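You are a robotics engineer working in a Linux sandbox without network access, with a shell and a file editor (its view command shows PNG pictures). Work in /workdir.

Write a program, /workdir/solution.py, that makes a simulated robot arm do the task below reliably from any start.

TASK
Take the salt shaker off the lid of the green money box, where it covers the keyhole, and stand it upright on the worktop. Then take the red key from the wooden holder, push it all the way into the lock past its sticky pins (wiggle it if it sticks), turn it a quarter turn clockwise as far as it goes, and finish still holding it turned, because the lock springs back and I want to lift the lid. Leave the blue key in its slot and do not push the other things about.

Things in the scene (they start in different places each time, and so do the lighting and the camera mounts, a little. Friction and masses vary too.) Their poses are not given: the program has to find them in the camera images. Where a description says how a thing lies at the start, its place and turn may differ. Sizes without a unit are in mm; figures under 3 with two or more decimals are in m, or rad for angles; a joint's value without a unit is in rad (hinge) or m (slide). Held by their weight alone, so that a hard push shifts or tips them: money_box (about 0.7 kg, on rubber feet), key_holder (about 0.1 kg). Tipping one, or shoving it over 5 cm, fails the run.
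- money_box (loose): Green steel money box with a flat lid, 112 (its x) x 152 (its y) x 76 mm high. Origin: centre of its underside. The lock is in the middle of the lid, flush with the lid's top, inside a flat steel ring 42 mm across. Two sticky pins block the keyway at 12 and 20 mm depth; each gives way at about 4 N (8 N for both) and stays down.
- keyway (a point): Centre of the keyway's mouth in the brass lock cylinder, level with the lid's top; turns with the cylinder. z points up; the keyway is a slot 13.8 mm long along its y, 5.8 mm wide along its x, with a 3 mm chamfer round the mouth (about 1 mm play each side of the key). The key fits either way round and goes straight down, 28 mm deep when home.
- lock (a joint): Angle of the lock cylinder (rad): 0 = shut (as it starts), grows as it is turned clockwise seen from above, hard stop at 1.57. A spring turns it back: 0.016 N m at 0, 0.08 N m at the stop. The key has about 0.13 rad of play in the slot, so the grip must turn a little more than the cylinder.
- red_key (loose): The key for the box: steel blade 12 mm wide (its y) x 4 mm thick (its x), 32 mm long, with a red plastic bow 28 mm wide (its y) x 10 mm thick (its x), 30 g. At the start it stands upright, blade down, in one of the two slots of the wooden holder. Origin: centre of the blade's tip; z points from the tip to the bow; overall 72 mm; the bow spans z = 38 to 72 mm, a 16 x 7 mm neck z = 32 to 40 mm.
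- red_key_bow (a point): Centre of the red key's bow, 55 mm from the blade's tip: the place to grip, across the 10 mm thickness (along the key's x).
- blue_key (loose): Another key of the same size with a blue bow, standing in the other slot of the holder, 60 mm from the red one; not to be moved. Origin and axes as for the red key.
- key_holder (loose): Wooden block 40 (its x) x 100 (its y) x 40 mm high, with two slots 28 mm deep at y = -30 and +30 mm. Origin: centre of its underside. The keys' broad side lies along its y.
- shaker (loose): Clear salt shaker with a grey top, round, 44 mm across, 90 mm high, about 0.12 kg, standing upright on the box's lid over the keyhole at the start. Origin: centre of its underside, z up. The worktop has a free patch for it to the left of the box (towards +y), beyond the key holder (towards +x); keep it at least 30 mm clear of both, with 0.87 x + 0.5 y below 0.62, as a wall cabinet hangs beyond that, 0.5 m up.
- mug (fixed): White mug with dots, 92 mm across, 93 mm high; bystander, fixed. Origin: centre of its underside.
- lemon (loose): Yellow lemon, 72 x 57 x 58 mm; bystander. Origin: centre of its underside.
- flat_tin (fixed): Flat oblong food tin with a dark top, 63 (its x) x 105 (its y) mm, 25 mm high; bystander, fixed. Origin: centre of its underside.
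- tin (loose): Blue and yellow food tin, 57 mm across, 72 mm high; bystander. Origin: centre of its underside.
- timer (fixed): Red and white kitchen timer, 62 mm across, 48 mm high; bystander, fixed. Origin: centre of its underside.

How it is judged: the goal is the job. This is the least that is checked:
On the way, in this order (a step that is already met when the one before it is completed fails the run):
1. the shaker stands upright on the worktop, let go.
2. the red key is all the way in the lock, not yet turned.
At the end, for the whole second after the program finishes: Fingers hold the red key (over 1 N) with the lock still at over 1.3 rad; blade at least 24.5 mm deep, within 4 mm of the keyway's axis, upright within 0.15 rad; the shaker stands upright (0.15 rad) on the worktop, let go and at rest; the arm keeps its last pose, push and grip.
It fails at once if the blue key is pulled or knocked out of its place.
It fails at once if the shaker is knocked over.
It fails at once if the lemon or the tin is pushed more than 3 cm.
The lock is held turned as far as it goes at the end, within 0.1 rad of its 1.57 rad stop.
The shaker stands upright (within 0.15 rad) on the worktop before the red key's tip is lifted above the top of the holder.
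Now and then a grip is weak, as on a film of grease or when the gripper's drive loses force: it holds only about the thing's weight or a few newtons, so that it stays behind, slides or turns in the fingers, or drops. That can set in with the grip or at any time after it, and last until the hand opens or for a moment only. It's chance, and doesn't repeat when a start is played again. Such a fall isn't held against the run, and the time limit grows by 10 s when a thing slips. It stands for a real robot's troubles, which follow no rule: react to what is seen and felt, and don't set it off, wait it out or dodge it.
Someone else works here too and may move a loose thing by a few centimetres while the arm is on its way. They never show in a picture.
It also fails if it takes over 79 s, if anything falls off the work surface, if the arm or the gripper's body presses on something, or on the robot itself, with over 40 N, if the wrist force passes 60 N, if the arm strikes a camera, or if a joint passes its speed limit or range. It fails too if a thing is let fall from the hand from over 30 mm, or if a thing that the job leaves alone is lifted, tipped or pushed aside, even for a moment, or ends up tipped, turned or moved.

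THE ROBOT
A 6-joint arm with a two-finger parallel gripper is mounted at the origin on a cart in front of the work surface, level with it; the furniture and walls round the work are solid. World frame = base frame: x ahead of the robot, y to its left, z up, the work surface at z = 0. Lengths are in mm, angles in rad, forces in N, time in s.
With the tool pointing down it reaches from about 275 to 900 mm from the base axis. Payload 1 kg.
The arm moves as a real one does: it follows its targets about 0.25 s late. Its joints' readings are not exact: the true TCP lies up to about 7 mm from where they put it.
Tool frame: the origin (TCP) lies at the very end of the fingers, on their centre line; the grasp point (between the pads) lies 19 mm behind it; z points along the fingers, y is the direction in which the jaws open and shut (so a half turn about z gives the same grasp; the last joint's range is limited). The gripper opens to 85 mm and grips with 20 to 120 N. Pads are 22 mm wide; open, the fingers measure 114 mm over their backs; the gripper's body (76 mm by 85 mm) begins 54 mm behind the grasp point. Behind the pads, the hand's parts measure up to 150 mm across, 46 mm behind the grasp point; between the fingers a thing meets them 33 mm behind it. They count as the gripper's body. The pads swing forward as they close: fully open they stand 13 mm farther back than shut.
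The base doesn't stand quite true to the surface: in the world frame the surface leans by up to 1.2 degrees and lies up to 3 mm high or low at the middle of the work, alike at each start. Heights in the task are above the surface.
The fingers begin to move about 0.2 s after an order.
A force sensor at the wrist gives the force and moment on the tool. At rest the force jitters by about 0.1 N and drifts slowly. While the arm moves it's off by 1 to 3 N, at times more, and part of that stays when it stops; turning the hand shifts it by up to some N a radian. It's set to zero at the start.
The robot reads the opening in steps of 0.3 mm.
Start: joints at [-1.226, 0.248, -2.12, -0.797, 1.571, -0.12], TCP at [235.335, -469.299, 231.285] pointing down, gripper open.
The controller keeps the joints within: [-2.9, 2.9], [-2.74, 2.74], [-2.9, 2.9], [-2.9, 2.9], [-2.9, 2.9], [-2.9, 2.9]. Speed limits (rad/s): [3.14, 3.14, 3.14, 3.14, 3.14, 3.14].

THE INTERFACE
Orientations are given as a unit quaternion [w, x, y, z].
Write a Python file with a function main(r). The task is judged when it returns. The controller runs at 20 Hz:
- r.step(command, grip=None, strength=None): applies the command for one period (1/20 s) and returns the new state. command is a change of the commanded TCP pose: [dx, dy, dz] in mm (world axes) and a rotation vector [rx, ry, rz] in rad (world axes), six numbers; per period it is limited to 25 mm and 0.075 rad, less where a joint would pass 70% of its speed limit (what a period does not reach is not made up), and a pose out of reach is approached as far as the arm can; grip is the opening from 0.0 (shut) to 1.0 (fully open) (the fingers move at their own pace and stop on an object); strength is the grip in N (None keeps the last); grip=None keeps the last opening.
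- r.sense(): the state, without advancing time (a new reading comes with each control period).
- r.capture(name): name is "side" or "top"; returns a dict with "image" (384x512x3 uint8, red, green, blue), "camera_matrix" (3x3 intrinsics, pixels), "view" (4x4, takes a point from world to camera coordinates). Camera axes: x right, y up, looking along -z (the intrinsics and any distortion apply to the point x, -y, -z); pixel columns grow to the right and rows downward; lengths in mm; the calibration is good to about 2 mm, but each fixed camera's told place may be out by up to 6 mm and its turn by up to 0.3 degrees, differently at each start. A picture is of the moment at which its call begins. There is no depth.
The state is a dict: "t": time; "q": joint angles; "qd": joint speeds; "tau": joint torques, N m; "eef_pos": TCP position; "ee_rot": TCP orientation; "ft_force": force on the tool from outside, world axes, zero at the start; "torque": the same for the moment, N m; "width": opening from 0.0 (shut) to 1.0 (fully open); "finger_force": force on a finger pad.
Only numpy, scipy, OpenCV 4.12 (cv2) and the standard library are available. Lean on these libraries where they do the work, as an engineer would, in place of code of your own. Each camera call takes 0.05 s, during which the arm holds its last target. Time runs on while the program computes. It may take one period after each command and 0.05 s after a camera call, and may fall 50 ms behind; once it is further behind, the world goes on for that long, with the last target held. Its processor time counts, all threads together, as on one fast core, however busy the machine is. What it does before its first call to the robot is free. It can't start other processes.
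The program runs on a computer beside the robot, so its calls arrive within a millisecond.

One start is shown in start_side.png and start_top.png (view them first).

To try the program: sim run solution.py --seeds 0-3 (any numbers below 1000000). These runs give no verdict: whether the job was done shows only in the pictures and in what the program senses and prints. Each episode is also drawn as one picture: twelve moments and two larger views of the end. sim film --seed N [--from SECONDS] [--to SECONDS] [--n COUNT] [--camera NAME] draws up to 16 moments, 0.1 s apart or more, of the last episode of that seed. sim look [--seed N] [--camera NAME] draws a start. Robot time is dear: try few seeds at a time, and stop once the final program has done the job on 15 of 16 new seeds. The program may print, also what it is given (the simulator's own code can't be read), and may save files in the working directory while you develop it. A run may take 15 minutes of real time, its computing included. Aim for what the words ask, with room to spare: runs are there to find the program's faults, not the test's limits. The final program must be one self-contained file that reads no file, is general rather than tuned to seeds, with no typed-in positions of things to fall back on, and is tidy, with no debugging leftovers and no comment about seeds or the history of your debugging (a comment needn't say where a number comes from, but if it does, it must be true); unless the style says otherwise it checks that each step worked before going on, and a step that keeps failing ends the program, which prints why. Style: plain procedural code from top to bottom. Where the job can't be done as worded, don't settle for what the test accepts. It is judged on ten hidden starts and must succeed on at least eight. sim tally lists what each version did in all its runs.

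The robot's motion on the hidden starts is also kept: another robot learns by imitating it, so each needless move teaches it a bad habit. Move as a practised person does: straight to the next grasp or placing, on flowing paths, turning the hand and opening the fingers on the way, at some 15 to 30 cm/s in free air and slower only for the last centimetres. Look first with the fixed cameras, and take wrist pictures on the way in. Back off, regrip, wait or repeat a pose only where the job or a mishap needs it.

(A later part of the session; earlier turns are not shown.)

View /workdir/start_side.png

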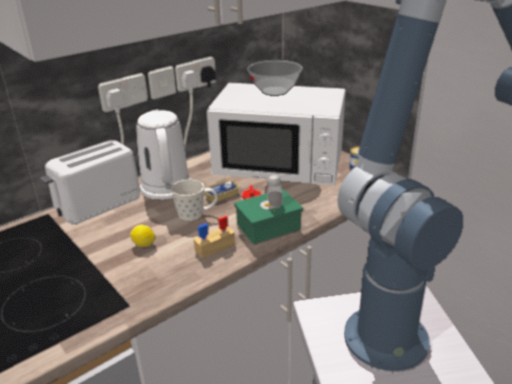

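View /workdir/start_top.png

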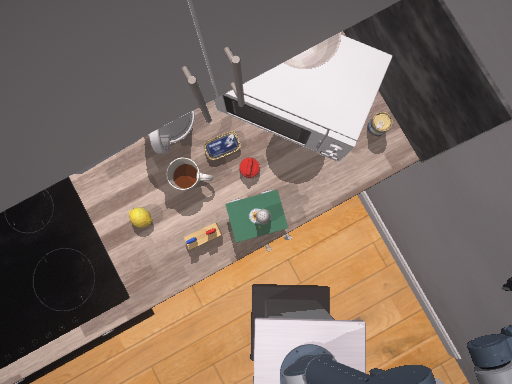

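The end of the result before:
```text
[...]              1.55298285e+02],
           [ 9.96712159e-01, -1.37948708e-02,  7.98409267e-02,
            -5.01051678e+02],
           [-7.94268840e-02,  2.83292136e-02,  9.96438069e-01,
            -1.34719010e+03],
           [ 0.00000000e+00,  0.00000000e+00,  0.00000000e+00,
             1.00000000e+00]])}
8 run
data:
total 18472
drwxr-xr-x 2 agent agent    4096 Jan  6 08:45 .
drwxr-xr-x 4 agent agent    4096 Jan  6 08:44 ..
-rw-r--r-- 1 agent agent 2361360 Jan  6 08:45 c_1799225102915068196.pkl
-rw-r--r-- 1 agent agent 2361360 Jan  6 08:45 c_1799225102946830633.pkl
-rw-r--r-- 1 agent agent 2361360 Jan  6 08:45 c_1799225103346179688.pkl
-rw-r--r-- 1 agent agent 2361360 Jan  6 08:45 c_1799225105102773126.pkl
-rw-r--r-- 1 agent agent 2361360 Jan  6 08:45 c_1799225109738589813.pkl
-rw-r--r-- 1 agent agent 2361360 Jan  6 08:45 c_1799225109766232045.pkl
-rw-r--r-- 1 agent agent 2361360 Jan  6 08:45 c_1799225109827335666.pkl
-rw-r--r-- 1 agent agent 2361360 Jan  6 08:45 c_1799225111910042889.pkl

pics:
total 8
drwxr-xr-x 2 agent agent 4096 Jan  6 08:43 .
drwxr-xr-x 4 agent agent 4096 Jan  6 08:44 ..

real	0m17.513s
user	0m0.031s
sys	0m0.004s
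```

```bash
cd /workdir; cat > v.py <<'E'
import pickle,glob,cv2,numpy as np
fs=sorted(glob.glob('data/c_*.pkl'))
T=[];S=[]
for f in fs:
    s,d,d2=pickle.load(open(f,'rb'))
    for k in d:
        V=d[k]['view'];print(k,(-V[:3,:3].T@V[:3,3]).round(0),np.std(d[k]['image'].astype(float)-d2[k]['image']).round(2),end=' ')
    print(d['side'].keys())
    T.append(cv2.resize(d['top']['image'][130:280,130:320,::-1],None,fx=2.6,fy=2.6,interpolation=cv2.INTER_CUBIC))
    S.append(cv2.resize(d['side']['image'][140:290,140:330,::-1],None,fx=2.6,fy=2.6,interpolation=cv2.INTER_CUBIC))
cv2.imwrite('T.png',np.vstack([np.hstack(T[:4]),np.hstack(T[4:])]))
cv2.imwrite('S.png',np.vstack([np.hstack(S[:4]),np.hstack(S[4:])]))
E
python3 v.py; ls -R pics
```

View /workdir/T.png

View /workdir/S.png

```text
side [-706.  354.  801.] 1.7 top [ 394.  188. 1386.] 1.08 dict_keys(['image', 'camera_matrix', 'view'])
side [-706.  352.  816.] 1.71 top [ 395.  170. 1405.] 1.12 dict_keys(['image', 'camera_matrix', 'view'])
side [-688.  359.  824.] 1.66 top [ 394.  178. 1381.] 1.01 dict_keys(['image', 'camera_matrix', 'view'])
side [-683.  354.  820.] 1.66 top [ 380.  170. 1410.] 1.06 dict_keys(['image', 'camera_matrix', 'view'])
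side [-699.  361.  825.] 1.65 top [ 396.  176. 1378.] 1.05 dict_keys(['image', 'camera_matrix', 'view'])
side [-677.  349.  810.] 1.89 top [ 370.  176. 1408.] 1.17 dict_keys(['image', 'camera_matrix', 'view'])
side [-703.  349.  825.] 1.79 top [ 378.  157. 1409.] 1.05 dict_keys(['image', 'camera_matrix', 'view'])
side [-704.  335.  795.] 1.78 top [ 395.  186. 1378.] 1.12 dict_keys(['image', 'camera_matrix', 'view'])
pics:
```

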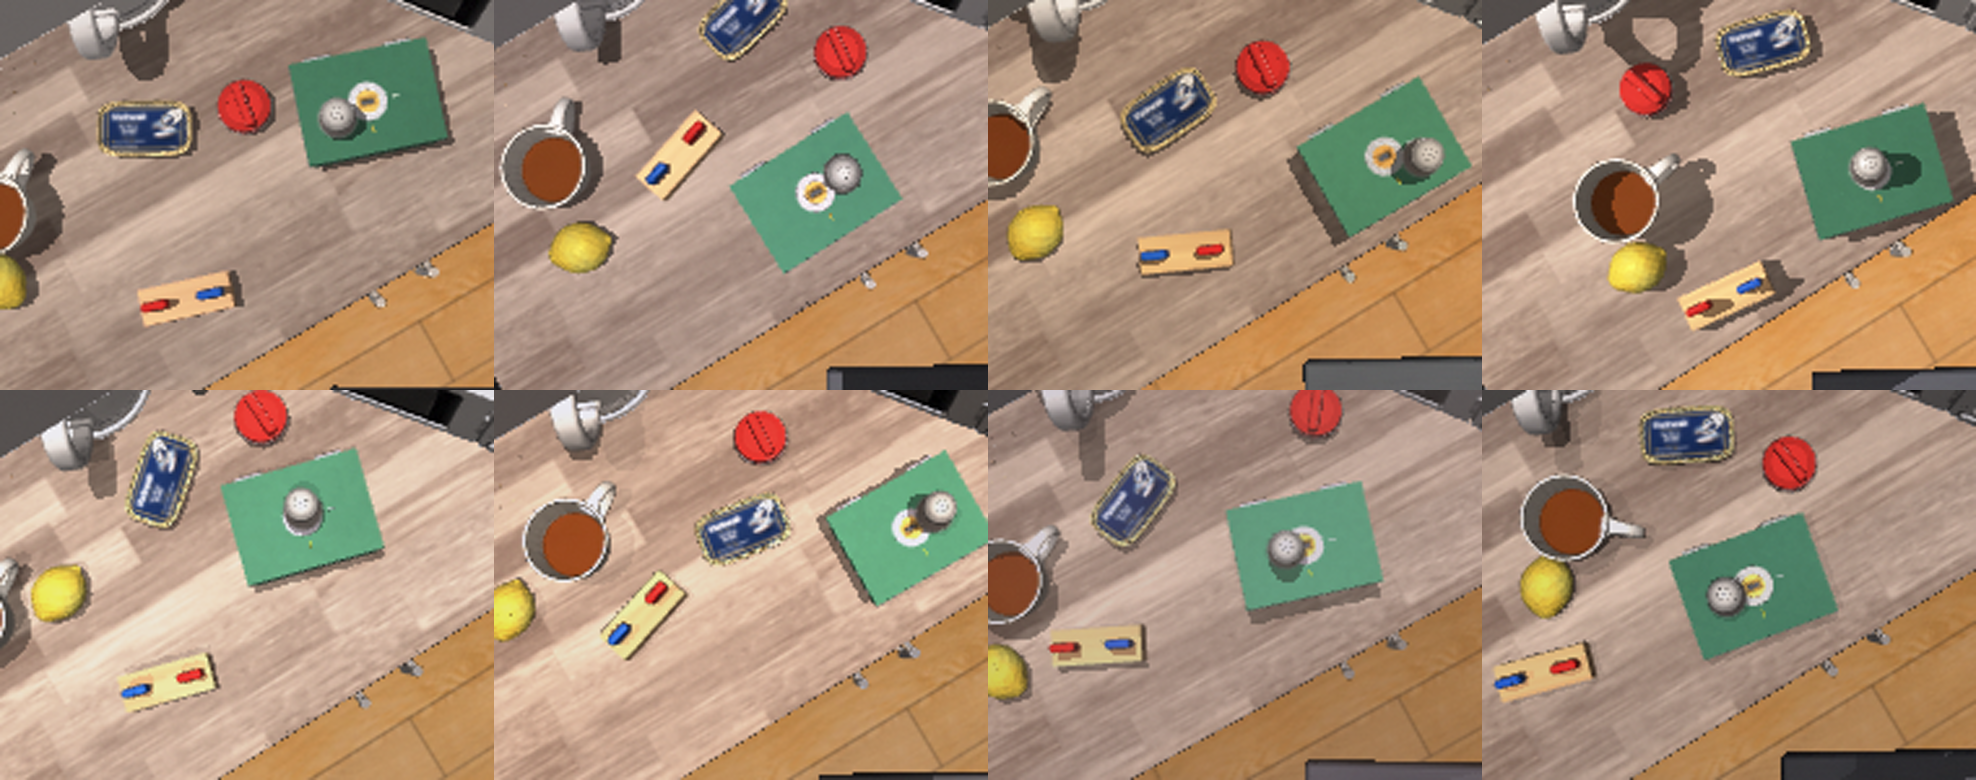

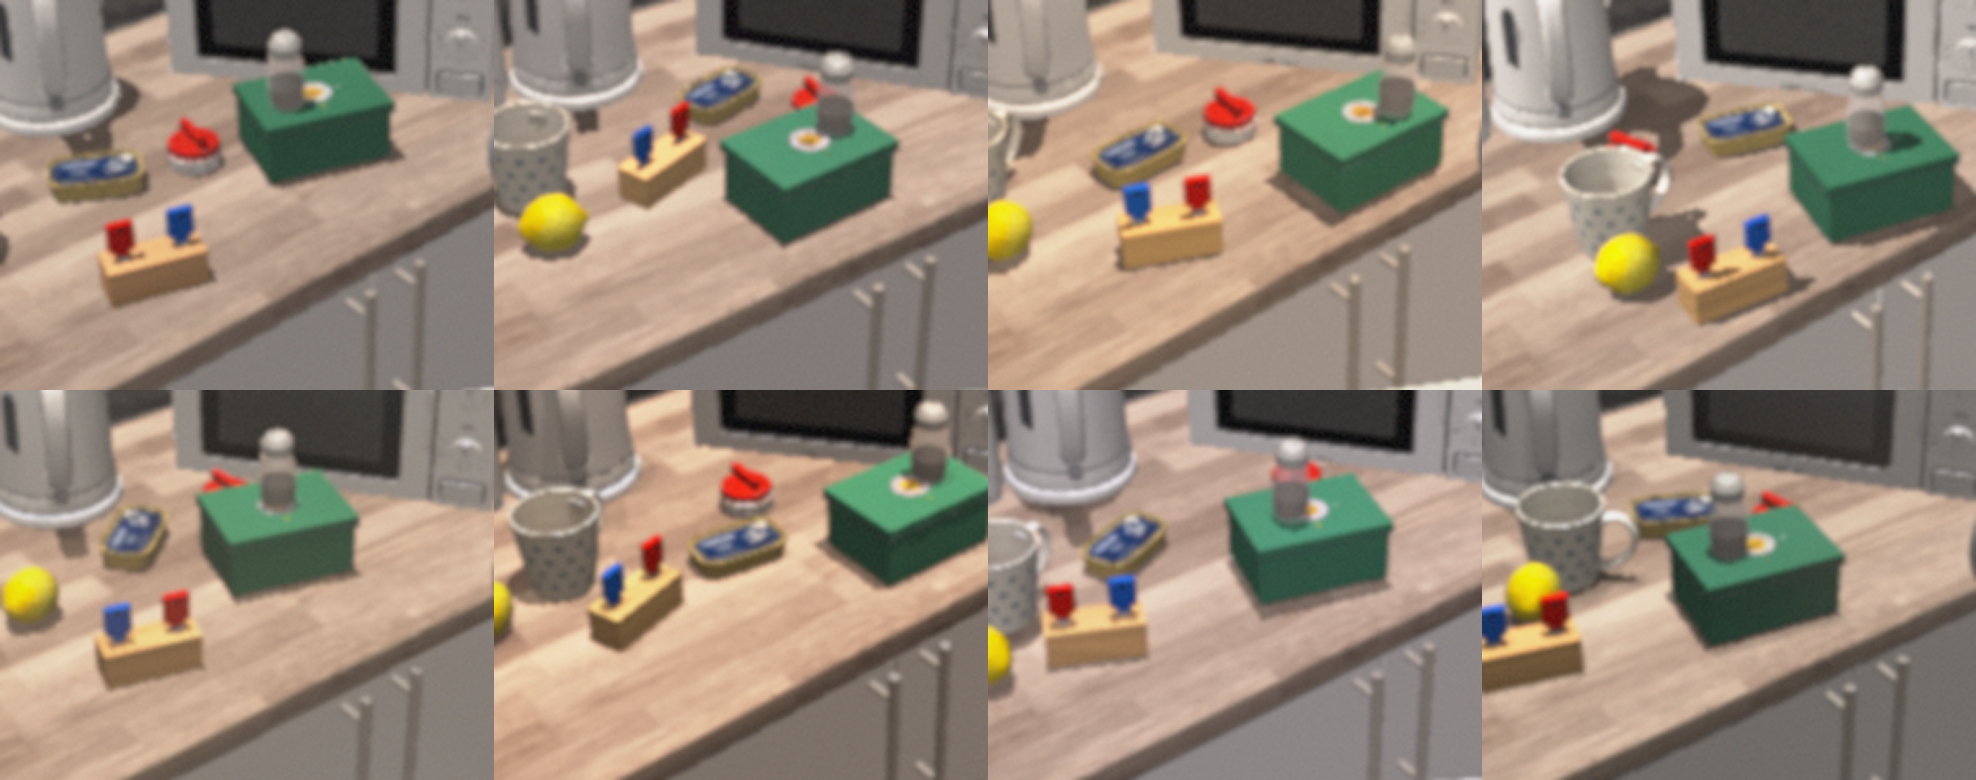

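```bash
cd /workdir; cat > u.py <<'E'
import pickle,glob,cv2,numpy as np
def proj(c,P):
    P=np.asarray(P,float);q=P@c['view'][:3,:3].T+c['view'][:3,3]
    q=q*[1,-1,-1];q=q@c['camera_matrix'].T
    return q[...,:2]/q[...,2:]
def rect(c,z,x0,x1,y0,y1,s):
    X,Y=np.meshgrid(np.arange(x1,x0,-s),np.arange(y1,y0,-s),indexing='ij')
    uv=proj(c,np.dstack([X,Y,0*X+z])).astype('f4')
    return cv2.remap(c['image'][...,::-1].copy(),uv[...,0],uv[...,1],cv2.INTER_CUBIC)
def tile(L,n):
    L=list(L)
    while len(L)%n:L.append(0*L[0])
    return np.vstack([np.hstack(L[i:i+n]) for i in range(0,len(L),n)])
E
cat > v.py <<'E'
from u import *
T=[]
for f in sorted(glob.glob('data/c_*.pkl')):
    s,d,d2=pickle.load(open(f,'rb'))
    im=rect(d['top'],0,200,750,-100,600,1.4)
    for x in range(200,750,100): cv2.line(im,(0,int((750-x)/1.4)),(600,int((750-x)/1.4)),(0,0,0));cv2.putText(im,str(x),(0,int((750-x)/1.4)),0,.4,(255,255,0))
    for y in range(-100,600,100): cv2.line(im,(int((600-y)/1.4),0),(int((600-y)/1.4),600),(0,0,0));cv2.putText(im,str(y),(int((600-y)/1.4),10),0,.4,(255,255,0))
    p=[(int((600-y)/1.4),int((750-(620-.5*y)/.87)/1.4)) for y in(-100,600)]
    cv2.line(im,*p,(0,0,255))
    T.append(im)
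cv2.imwrite('T.png',tile(T,4))
E
python3 v.py
```

View /workdir/T.png

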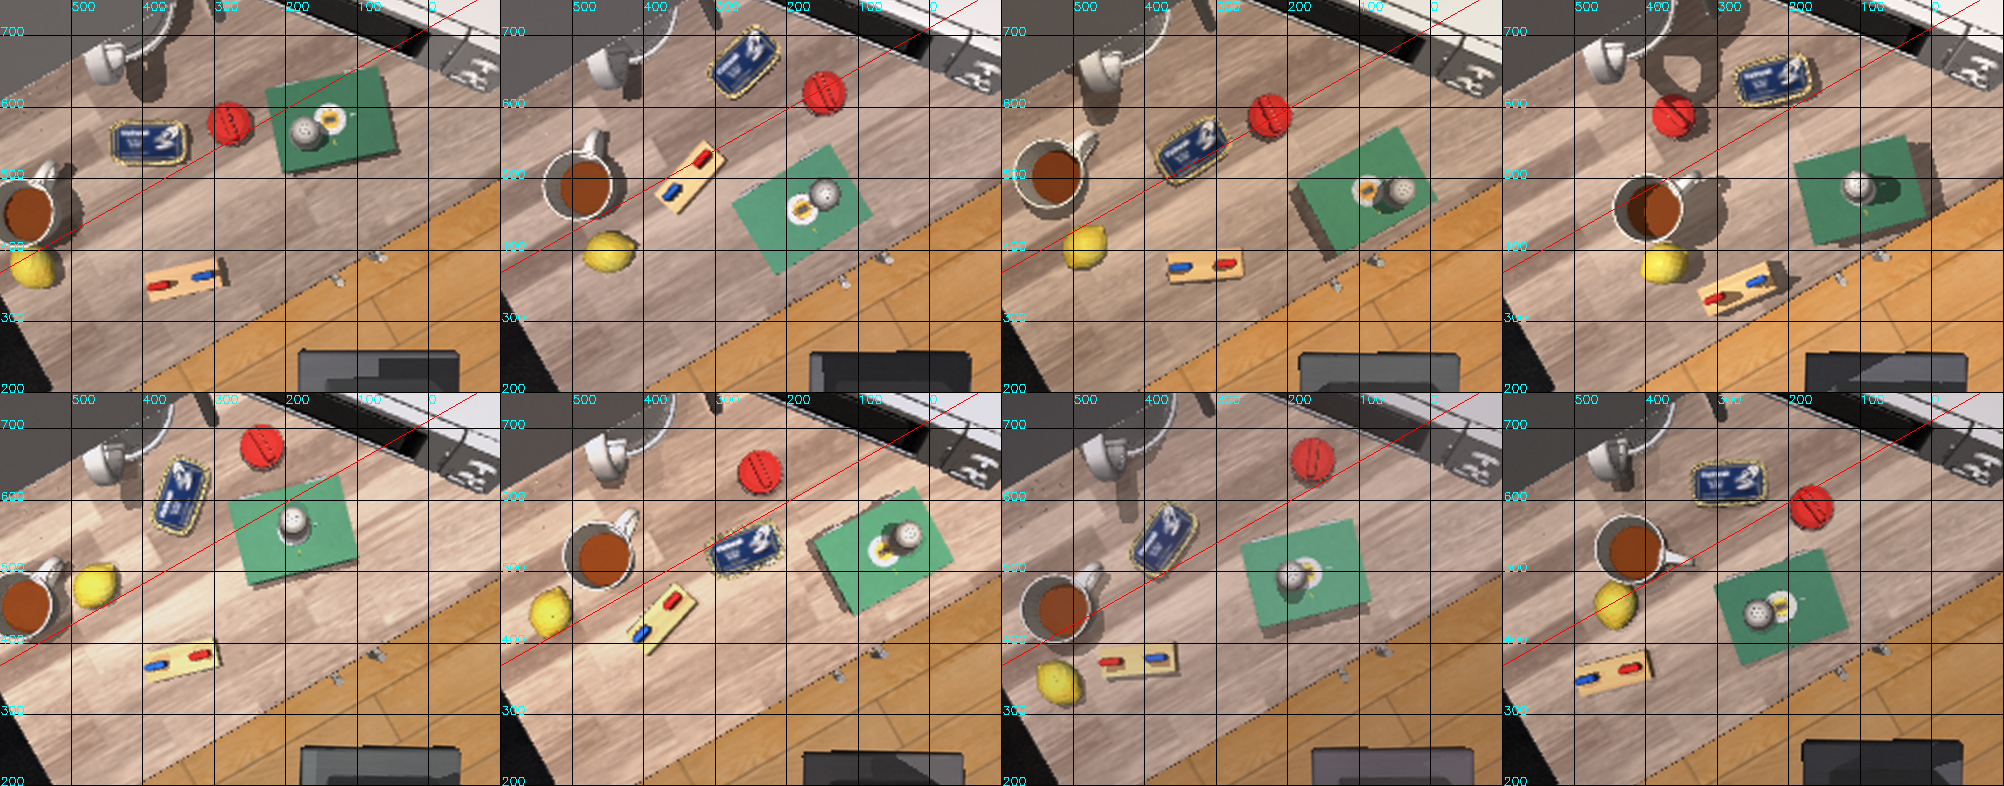

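```bash
cd /workdir; cat > ex1.py <<'E'
import pickle, time, numpy as np
from scipy.spatial.transform import Rotation as R
def main(r):
    log=[];pics=[]
    s=r.sense()
    cur=np.r_[s['eef_pos'],-1.106]
    def snap():
        for n in('side','top'):
            s=r.sense();pics.append((n,s,r.capture(n)))
    def go(p,T,g=None,hold=10):
        nonlocal cur
        a=cur.copy();p=np.array(p,float);n=int(T*20)
        for i in range(1,n+1+hold):
            u=min(1,i/n);u=u*u*(3-2*u);q=a+(p-a)*u;d=q-cur;cur=q
            log.append((cur.copy(),g,r.step([*d[:3],0,0,d[3]],grip=g)))
        snap()
    snap()
    go([350,-250,231,-0.4],1.5)
    go([420,-80,231,0.4],1.3)
    go([470,130,231,1.9],1.8)
    go([470,130,195,1.9],.6,g=0.3,hold=15)
    go([400,330,150,1.9],1.5,g=0.12)
    go([400,330,150,0.4],1.7,g=0.0)
    pickle.dump((log,pics),open('data/e_%d.pkl'%time.time_ns(),'wb'))
E
sim run ex1.py --seeds 0-2; ls pics; sim look --seed 1; ls pics
```

```text
seed 0: ran (13.65 s)
  peaks (forces smoothed over 0.04 s; joint_speed as a share of its limit): {'wrist_N': 0.66, 'joint_speed': 0.41}
seed 1: ran (13.65 s)
  peaks (forces smoothed over 0.04 s; joint_speed as a share of its limit): {'wrist_N': 0.65, 'joint_speed': 0.41}
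seed 2: ran (13.65 s)
  peaks (forces smoothed over 0.04 s; joint_speed as a share of its limit): {'wrist_N': 0.66, 'joint_speed': 0.41}
seed 0 drawn, picture: /workdir/pics/film_11_0.png
seed 1 drawn, picture: /workdir/pics/film_11_1.png
seed 2 drawn, picture: /workdir/pics/film_11_2.png
3 run
film_11_0.png
film_11_1.png
film_11_2.png
picture: /workdir/pics/look_1.png
film_11_0.png
film_11_1.png
film_11_2.png
look_1.png
```

```bash
cd /workdir; cat > v.py <<'E'
from u import *
from scipy.spatial.transform import Rotation as R
fs=sorted(glob.glob('data/e_*.pkl'))
L=[];M=[]
for f in fs:
    log,pics=pickle.load(open(f,'rb'))
    for n,s,c in pics[2:]:
        uv=proj(c,s['eef_pos']);k=4;h=40
        A=np.array([[k,0,k*(h-uv[0])],[0,k,k*(h+(15 if n=='side' else 0)-uv[1])]])
        im=cv2.warpAffine(c['image'][...,::-1].copy(),A,(2*h*k,2*h*k),flags=cv2.INTER_CUBIC)
        Rm=R.from_quat(s['ee_rot'],scalar_first=True).as_matrix()
        for p in([0,0,0],[0,s['width']*42.5,0],[0,-s['width']*42.5,0],[0,0,-73]):
            q=A@np.r_[proj(c,s['eef_pos']+Rm@p),1];cv2.circle(im,tuple(q.round().astype(int)),2,(0,0,255),-1)
        (L if n=='side' else M).append(im)
cv2.imwrite('S.png',tile(L,6));cv2.imwrite('T.png',tile(M,6))
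np.set_printoptions(precision=2,suppress=True,linewidth=200)
for cur,g,s in log[::3]:
    print('%.2f'%s['t'],cur,s['eef_pos']-cur[:3],s['q'],g,'%.2f'%s['width'],s['ft_force'],s['torque'])
for n,s,c in pics[::2]:print(s['eef_pos'],R.from_quat(s['ee_rot'],scalar_first=True).as_euler('xyz')*100)
E
python3 v.py
```

View /workdir/S.png

View /workdir/T.png

View /workdir/pics/film_11_0.png

```text
0.15 [ 234.23 -464.35  227.38   -1.1 ] [-0.39 -0.72 -0.  ] [-1.23  0.25 -2.13 -0.79  1.57 -0.12] None 1.00 [-0.08 -0.03 -0.  ] [-0. -0.  0.]
0.30 [ 239.49 -454.6   227.55   -1.07] [ -5.67 -10.44   0.21] [-1.23  0.25 -2.13 -0.79  1.57 -0.12] None 1.00 [-0.34 -0.12 -0.37] [-0.    0.01  0.  ]
0.45 [ 249.87 -435.39  227.87   -1.01] [-12.03 -26.2    2.5 ] [-1.22  0.24 -2.13 -0.8   1.57 -0.13] None 1.00 [ 0.06 -1.02 -0.34] [-0.03  0.02 -0.  ]
0.60 [ 263.96 -409.3   228.31   -0.92] [-17.58 -38.15   2.8 ] [-1.19  0.22 -2.16 -0.8   1.57 -0.15] None 1.00 [-0.78 -0.2  -0.03] [-0.02  0.01  0.01]
0.75 [ 280.38 -378.9   228.82   -0.82] [-21.39 -46.89   3.21] [-1.15  0.19 -2.19 -0.81  1.57 -0.19] None 1.00 [ 0.17 -0.94 -0.38] [-0.    0.01 -0.01]
0.90 [ 297.72 -346.79  229.37   -0.72] [-23.54 -51.71   3.38] [-1.1   0.16 -2.23 -0.82  1.57 -0.22] None 1.00 [ 0.73 -1.34  0.39] [-0.    0.01  0.  ]
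1.05 [ 314.6  -315.53  229.89   -0.62] [-23.77 -52.6    3.57] [-1.04  0.13 -2.27 -0.83  1.57 -0.26] None 1.00 [ 0.08 -0.69  0.32] [0.01 0.   0.01]
1.20 [ 329.63 -287.72  230.36   -0.52] [-21.99 -49.41   3.75] [-0.97  0.1  -2.3  -0.83  1.57 -0.3 ] None 1.00 [-0.9  -0.28 -0.1 ] [0.02 0.01 0.  ]
1.35 [ 341.4  -265.93  230.73   -0.45] [-18.23 -42.14   3.93] [-0.9   0.07 -2.33 -0.83  1.57 -0.33] None 1.00 [-0.93 -0.15 -1.26] [ 0.02 -0.   -0.  ]
1.50 [ 348.52 -252.74  230.95   -0.41] [-12.41 -30.75   4.14] [-0.84  0.06 -2.35 -0.83  1.57 -0.35] None 1.00 [ 0.79 -0.35 -0.79] [ 0.03 -0.01  0.  ]
1.65 [ 350.  -250.   231.    -0.4] [ -4.8  -16.14   4.34] [-0.8   0.05 -2.35 -0.83  1.57 -0.36] None 1.00 [ 0.07  0.44 -0.05] [ 0.04 -0.03 -0.01]
1.80 [ 350.  -250.   231.    -0.4] [-0.55 -8.    4.09] [-0.78  0.05 -2.36 -0.83  1.57 -0.37] None 1.00 [-0.07  0.24 -0.18] [0.03 0.   0.  ]
1.95 [ 350.  -250.   231.    -0.4] [ 0.86 -5.52  4.  ] [-0.77  0.05 -2.36 -0.83  1.57 -0.37] None 1.00 [-0.25  0.11 -0.01] [ 0.01 -0.01  0.  ]
2.10 [ 350.  -250.   231.    -0.4] [ 1.24 -4.73  3.91] [-0.77  0.05 -2.36 -0.83  1.57 -0.37] None 1.00 [ 0.15 -0.09 -0.1 ] [ 0.01 -0.   -0.  ]
2.35 [ 352.58 -243.73  231.     -0.37] [ -1.08 -10.47   3.91] [-0.77  0.04 -2.36 -0.83  1.57 -0.37] None 1.00 [-0.09 -0.03  0.07] [-0.    0.01  0.01]
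2.50 [ 359.46 -227.02  231.     -0.29] [ -6.32 -23.15   3.87] [-0.76  0.04 -2.36 -0.83  1.57 -0.38] None 1.00 [-0.21 -0.55 -0.21] [-0.02  0.02  0.01]
2.65 [ 369.36 -202.99  231.     -0.18] [-11.12 -35.25   3.94] [-0.73  0.04 -2.37 -0.83  1.57 -0.41] None 1.00 [-0.13 -0.15 -0.5 ] [-0.03  0.01 -0.  ]
2.80 [ 380.97 -174.79  231.     -0.05] [-14.38 -43.81   4.01] [-0.69  0.03 -2.38 -0.84  1.57 -0.45] None 1.00 [-0.8  -0.46 -1.42] [-0.02  0.01  0.01]
2.95 [ 393.01 -145.54  231.      0.09] [-15.84 -48.03   4.08] [-0.62  0.02 -2.38 -0.84  1.57 -0.51] None 1.00 [-0.24 -0.5   0.25] [0.   0.01 0.  ]
3.10 [ 404.2  -118.38  231.      0.22] [-15.46 -47.45   4.11] [-0.55  0.02 -2.39 -0.84  1.57 -0.57] None 1.00 [ 0.32  0.54 -0.49] [ 0.02 -0.    0.  ]
3.25 [413.23 -96.44 231.     0.32] [-13.79 -41.61   4.1 ] [-0.48  0.02 -2.39 -0.84  1.57 -0.63] None 1.00 [-0.6   0.03  0.07] [ 0.03 -0.    0.  ]
3.40 [418.82 -82.86 231.     0.39] [-10.89 -30.59   4.04] [-0.42  0.02 -2.39 -0.84  1.57 -0.68] None 1.00 [0.06 0.32 0.26] [0.03 0.   0.  ]
3.55 [420.  -80.  231.    0.4] [ -4.86 -16.03   4.26] [-0.38  0.03 -2.38 -0.84  1.57 -0.72] None 1.00 [0.52 1.   0.04] [ 0.05 -0.01 -0.  ]
3.70 [420.  -80.  231.    0.4] [-0.65 -8.    4.23] [-0.35  0.03 -2.37 -0.84  1.57 -0.73] None 1.00 [ 0.1  -0.12  0.21] [ 0.03 -0.01  0.  ]
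3.85 [420.  -80.  231.    0.4] [ 0.8  -5.47  4.05] [-0.35  0.03 -2.37 -0.84  1.57 -0.74] None 1.00 [-0.33  0.31  0.61] [ 0.01 -0.   -0.  ]
4.00 [420.  -80.  231.    0.4] [ 1.32 -4.75  4.03] [-0.35  0.04 -2.37 -0.84  1.57 -0.74] None 1.00 [-0.01  0.34  0.2 ] [ 0.01 -0.   -0.  ]
4.25 [420.98 -75.87 231.     0.43] [ 0.63 -8.44  4.05] [-0.34  0.04 -2.37 -0.84  1.57 -0.75] None 1.00 [-0.04  0.01  0.23] [-0.01 -0.01 -0.  ]
4.40 [423.7  -64.44 231.     0.51] [ -1.4  -17.2    4.06] [-0.34  0.04 -2.37 -0.84  1.57 -0.76] None 1.00 [-0.37 -0.2   0.01] [-0.01  0.    0.  ]
4.55 [427.81 -47.19 231.     0.63] [ -3.48 -26.31   4.09] [-0.32  0.04 -2.37 -0.84  1.57 -0.8 ] None 1.00 [-0.28  0.17 -0.11] [-0.01 -0.   -0.  ]
4.70 [432.96 -25.56 231.     0.79] [ -5.17 -34.11   4.13] [-0.28  0.04 -2.37 -0.84  1.57 -0.86] None 1.00 [-0.1  -0.78  1.02] [-0.01  0.    0.  ]
4.85 [438.81  -1.01 231.     0.96] [ -6.3  -39.93   4.2 ] [-0.24  0.05 -2.36 -0.84  1.57 -0.95] None 1.00 [-0.04  0.79 -0.6 ] [-0.01 -0.    0.  ]
5.00 [445.    25.   231.     1.15] [ -6.82 -43.53   4.34] [-0.19  0.05 -2.35 -0.84  1.57 -1.06] None 1.00 [-1.05 -0.52 -2.42] [ 0.  0. -0.]
5.15 [451.19  51.01 231.     1.34] [ -6.86 -44.83   4.45] [-0.13  0.07 -2.33 -0.83  1.57 -1.18] None 1.00 [-0.98 -0.86 -0.55] [ 0.01 -0.    0.  ]
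5.30 [457.04  75.56 231.     1.51] [ -6.62 -43.77   4.35] [-0.07  0.08 -2.32 -0.83  1.57 -1.3 ] None 1.00 [-0.56  0.48 -1.12] [ 0.02 -0.01 -0.01]
5.45 [462.19  97.19 231.     1.67] [ -5.88 -40.39   4.26] [-0.01  0.1  -2.29 -0.83  1.57 -1.42] None 1.00 [-0.76 -0.25 -0.19] [ 0.01 -0.    0.  ]
5.60 [466.3  114.44 231.     1.79] [ -4.66 -34.67   4.15] [ 0.04  0.12 -2.27 -0.83  1.57 -1.54] None 1.00 [-0.66  1.55  0.62] [ 0.02 -0.   -0.  ]
5.75 [469.02 125.87 231.     1.87] [ -2.94 -26.62   4.04] [ 0.08  0.14 -2.25 -0.82  1.57 -1.63] None 1.00 [ 0.28 -0.06 -0.01] [ 0.02 -0.01  0.  ]
5.90 [470.  130.  231.    1.9] [ -0.69 -16.26   3.93] [ 0.11  0.15 -2.23 -0.82  1.57 -1.71] None 1.00 [ 0.03 -0.48  0.19] [ 0.03 -0.01  0.01]
6.05 [470.  130.  231.    1.9] [ 0.92 -8.2   3.79] [ 0.12  0.16 -2.22 -0.82  1.57 -1.75] None 1.00 [-0.96  0.54  0.59] [ 0.03 -0.    0.01]
6.20 [470.  130.  231.    1.9] [ 1.35 -5.47  3.86] [ 0.13  0.16 -2.22 -0.81  1.57 -1.76] None 1.00 [-0.1   0.3  -0.13] [ 0.01 -0.01  0.  ]
6.35 [470.  130.  231.    1.9] [ 1.49 -4.69  3.94] [ 0.13  0.16 -2.22 -0.81  1.57 -1.77] None 1.00 [-0.18  0.17 -0.01] [ 0.01 -0.    0.  ]
6.60 [470.   130.   228.33   1.9 ] [ 1.52 -4.36  6.61] [ 0.13  0.16 -2.22 -0.81  1.57 -1.77] 0.3 1.00 [-0.44 -0.3  -0.09] [ 0.02 -0.   -0.  ]
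6.75 [470.   130.   217.46   1.9 ] [ 1.63 -4.26 15.86] [ 0.13  0.17 -2.22 -0.81  1.57 -1.77] 0.3 0.94 [-0.04  0.15 -0.13] [ 0.01  0.02 -0.  ]
6.90 [470.   130.   204.33   1.9 ] [ 2.56 -4.13 22.29] [ 0.13  0.18 -2.23 -0.84  1.57 -1.77] 0.3 0.69 [-0.46 -0.    0.7 ] [ 0.01 -0.01  0.01]
7.05 [470.   130.   195.71   1.9 ] [ 1.81 -4.25 18.89] [ 0.13  0.21 -2.25 -0.88  1.57 -1.77] 0.3 0.42 [-0.35  0.55  0.07] [ 0.01 -0.01  0.01]
7.20 [470.  130.  195.    1.9] [ 1.41 -4.3   9.63] [ 0.13  0.24 -2.26 -0.92  1.57 -1.77] 0.3 0.30 [-0.36  0.04 -0.11] [ 0.   -0.02  0.01]
7.35 [470.  130.  195.    1.9] [ 1.62 -4.28  5.78] [ 0.13  0.25 -2.26 -0.94  1.57 -1.77] 0.3 0.30 [-0.8   0.3  -0.05] [ 0.01 -0.    0.  ]
7.50 [470.  130.  195.    1.9] [ 1.7  -4.25  4.72] [ 0.13  0.25 -2.27 -0.94  1.57 -1.77] 0.3 0.30 [-0.4   0.24  0.05] [ 0.01 -0.01 -0.  ]
7.65 [470.  130.  195.    1.9] [ 1.64 -4.26  4.31] [ 0.13  0.25 -2.27 -0.95  1.57 -1.77] 0.3 0.30 [-0.57  0.09  0.1 ] [ 0.01 -0.01  0.01]
7.80 [470.  130.  195.    1.9] [ 1.58 -4.27  4.1 ] [ 0.13  0.25 -2.27 -0.95  1.57 -1.77] 0.3 0.30 [-0.56  0.18  0.08] [ 0.01 -0.01  0.  ]
8.05 [469.11 132.55 194.43   1.9 ] [ 2.41 -6.82  4.54] [ 0.13  0.25 -2.27 -0.95  1.57 -1.77] 0.12 0.30 [-0.46  0.05  0.11] [-0.   -0.01  0.01]
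8.20 [464.81 144.81 191.67   1.9 ] [  6.16 -17.22   6.95] [ 0.14  0.25 -2.27 -0.95  1.57 -1.77] 0.12 0.23 [-0.2  -0.39  0.27] [-0.01 -0.03  0.  ]
8.35 [457.72 165.08 187.11   1.9 ] [ 10.4  -29.26   9.61] [ 0.15  0.25 -2.27 -0.96  1.57 -1.75] 0.12 0.12 [-0.18 -0.11  0.15] [-0.01 -0.01  0.  ]
8.50 [448.67 190.95 181.29   1.9 ] [ 14.01 -39.12  11.8 ] [ 0.19  0.26 -2.28 -0.97  1.57 -1.71] 0.12 0.12 [ 0.13 -1.23 -0.18] [-0.01 -0.01 -0.  ]
8.65 [438.49 220.01 174.75   1.9 ] [ 16.55 -45.79  13.28] [ 0.24  0.28 -2.28 -0.99  1.57 -1.66] 0.12 0.12 [ 0.03 -0.61  0.06] [-0.01 -0.02 -0.01]
8.80 [428.04 249.88 168.03   1.9 ] [ 17.87 -48.97  13.99] [ 0.29  0.3  -2.28 -1.01  1.57 -1.61] 0.12 0.12 [ 0.1  -0.31  0.89] [ 0.01 -0.02 -0.  ]
8.95 [418.15 278.15 161.67   1.9 ] [ 16.01 -49.14  12.53] [ 0.36  0.32 -2.28 -1.03  1.57 -1.54] 0.12 0.12 [-1.43 -0.15 -0.44] [ 0.01 -0.    0.  ]
9.10 [409.65 302.41 156.21   1.9 ] [ 14.12 -45.19  11.24] [ 0.42  0.35 -2.27 -1.05  1.57 -1.48] 0.12 0.12 [-0.7  -0.3   0.21] [ 0.03 -0.01  0.01]
9.25 [403.4  320.28 152.19   1.9 ] [ 11.14 -37.34   9.31] [ 0.47  0.37 -2.26 -1.06  1.57 -1.43] 0.12 0.12 [-0.01  0.92 -0.24] [ 0.03 -0.01  0.  ]
9.40 [400.23 329.35 150.15   1.9 ] [  7.06 -25.56   6.77] [ 0.52  0.39 -2.25 -1.07  1.57 -1.38] 0.12 0.12 [-0.45  0.72  0.35] [0.04 0.   0.01]
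9.55 [400.  330.  150.    1.9] [  3.56 -12.48   4.89] [ 0.54  0.41 -2.24 -1.07  1.57 -1.36] 0.12 0.12 [-0.08  0.32 -0.43] [ 0.04  0.   -0.01]
9.70 [400.  330.  150.    1.9] [ 2.07 -6.95  4.14] [ 0.55  0.41 -2.23 -1.07  1.57 -1.35] 0.12 0.12 [ 0.01 -0.08  0.2 ] [ 0.03 -0.01 -0.  ]
9.85 [400.  330.  150.    1.9] [ 1.73 -5.22  4.02] [ 0.56  0.42 -2.23 -1.07  1.57 -1.34] 0.12 0.12 [-0.38  0.15  0.04] [ 0.02 -0.    0.01]
10.10 [400.  330.  150.    1.9] [ 1.58 -4.48  3.96] [ 0.56  0.42 -2.23 -1.07  1.57 -1.34] 0.0 0.12 [-0.38  0.04 -0.19] [ 0.02 -0.    0.  ]
10.25 [400.   330.   150.     1.84] [ 1.54 -4.35  3.94] [ 0.56  0.42 -2.23 -1.07  1.57 -1.34] 0.0 0.12 [-0.36 -0.39 -0.06] [0.02 0.   0.01]
10.40 [400.   330.   150.     1.74] [ 1.5  -4.3   3.92] [ 0.56  0.42 -2.23 -1.07  1.57 -1.3 ] 0.0 0.00 [-0.66 -0.   -0.1 ] [ 0.02 -0.01  0.01]
10.55 [400.   330.   150.     1.59] [ 1.5  -4.28  3.92] [ 0.56  0.42 -2.23 -1.07  1.57 -1.22] 0.0 0.00 [-0.1   0.23 -0.26] [ 0.01 -0.01  0.  ]
10.70 [400.   330.   150.     1.41] [ 1.5  -4.28  3.92] [ 0.56  0.42 -2.23 -1.07  1.57 -1.1 ] 0.0 0.00 [0.22 1.18 0.01] [ 0.01 -0.    0.01]
10.85 [400.   330.   150.     1.22] [ 1.5  -4.28  3.92] [ 0.56  0.42 -2.23 -1.07  1.57 -0.94] 0.0 0.00 [-0.56 -0.44  0.28] [ 0.02 -0.    0.  ]
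11.00 [400.   330.   150.     1.02] [ 1.5  -4.28  3.91] [ 0.56  0.42 -2.23 -1.07  1.57 -0.76] 0.0 0.00 [-0.23 -0.05 -0.09] [0.02 0.   0.  ]
11.15 [400.   330.   150.     0.83] [ 1.5  -4.28  3.92] [ 0.56  0.42 -2.23 -1.07  1.57 -0.57] 0.0 0.00 [-0.55  0.63 -0.02] [ 0.01 -0.    0.01]
11.30 [400.   330.   150.     0.66] [ 1.5  -4.28  3.92] [ 0.56  0.42 -2.23 -1.07  1.57 -0.38] 0.0 0.00 [-0.58  0.2   0.41] [0. 0. 0.]
11.45 [400.   330.   150.     0.52] [ 1.5  -4.28  3.92] [ 0.56  0.42 -2.23 -1.07  1.57 -0.2 ] 0.0 0.00 [0.01 0.22 0.59] [ 0.02 -0.   -0.01]
11.60 [400.   330.   150.     0.43] [ 1.5  -4.28  3.91] [ 0.56  0.42 -2.23 -1.07  1.57 -0.05] 0.0 0.00 [-0.21  0.07 -0.17] [ 0.02 -0.02 -0.01]
11.75 [400.  330.  150.    0.4] [ 1.5  -4.28  3.92] [ 0.56  0.42 -2.23 -1.07  1.57  0.06] 0.0 0.00 [0.38 0.42 0.37] [ 0.01 -0.01  0.01]
11.90 [400.  330.  150.    0.4] [ 1.5  -4.28  3.92] [ 0.56  0.42 -2.23 -1.07  1.57  0.12] 0.0 0.00 [-0.13 -0.    0.43] [ 0.   -0.01 -0.  ]
12.05 [400.  330.  150.    0.4] [ 1.5  -4.28  3.92] [ 0.56  0.42 -2.23 -1.07  1.57  0.15] 0.0 0.00 [ 0.17 -0.04  0.16] [ 0.01  0.   -0.  ]
12.20 [400.  330.  150.    0.4] [ 1.5  -4.28  3.91] [ 0.56  0.42 -2.23 -1.07  1.57  0.16] 0.0 0.00 [ 0.1  -0.01  0.05] [0.02 0.   0.01]
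[ 233.85 -465.05  227.37] [-314.      1.26 -110.59]
[ 351.24 -254.73  234.91] [-314.16   -0.    -40.15]
[421.32 -84.75 235.03] [314.11  -0.05  39.8 ]
[471.51 125.42 234.95] [314.13   0.01 189.8 ]
[471.57 125.73 199.06] [314.13   0.01 190.  ]
[401.65 325.22 153.99] [-314.15    0.01  189.96]
[401.5  325.72 153.92] [314.15  -0.    40.2 ]
```

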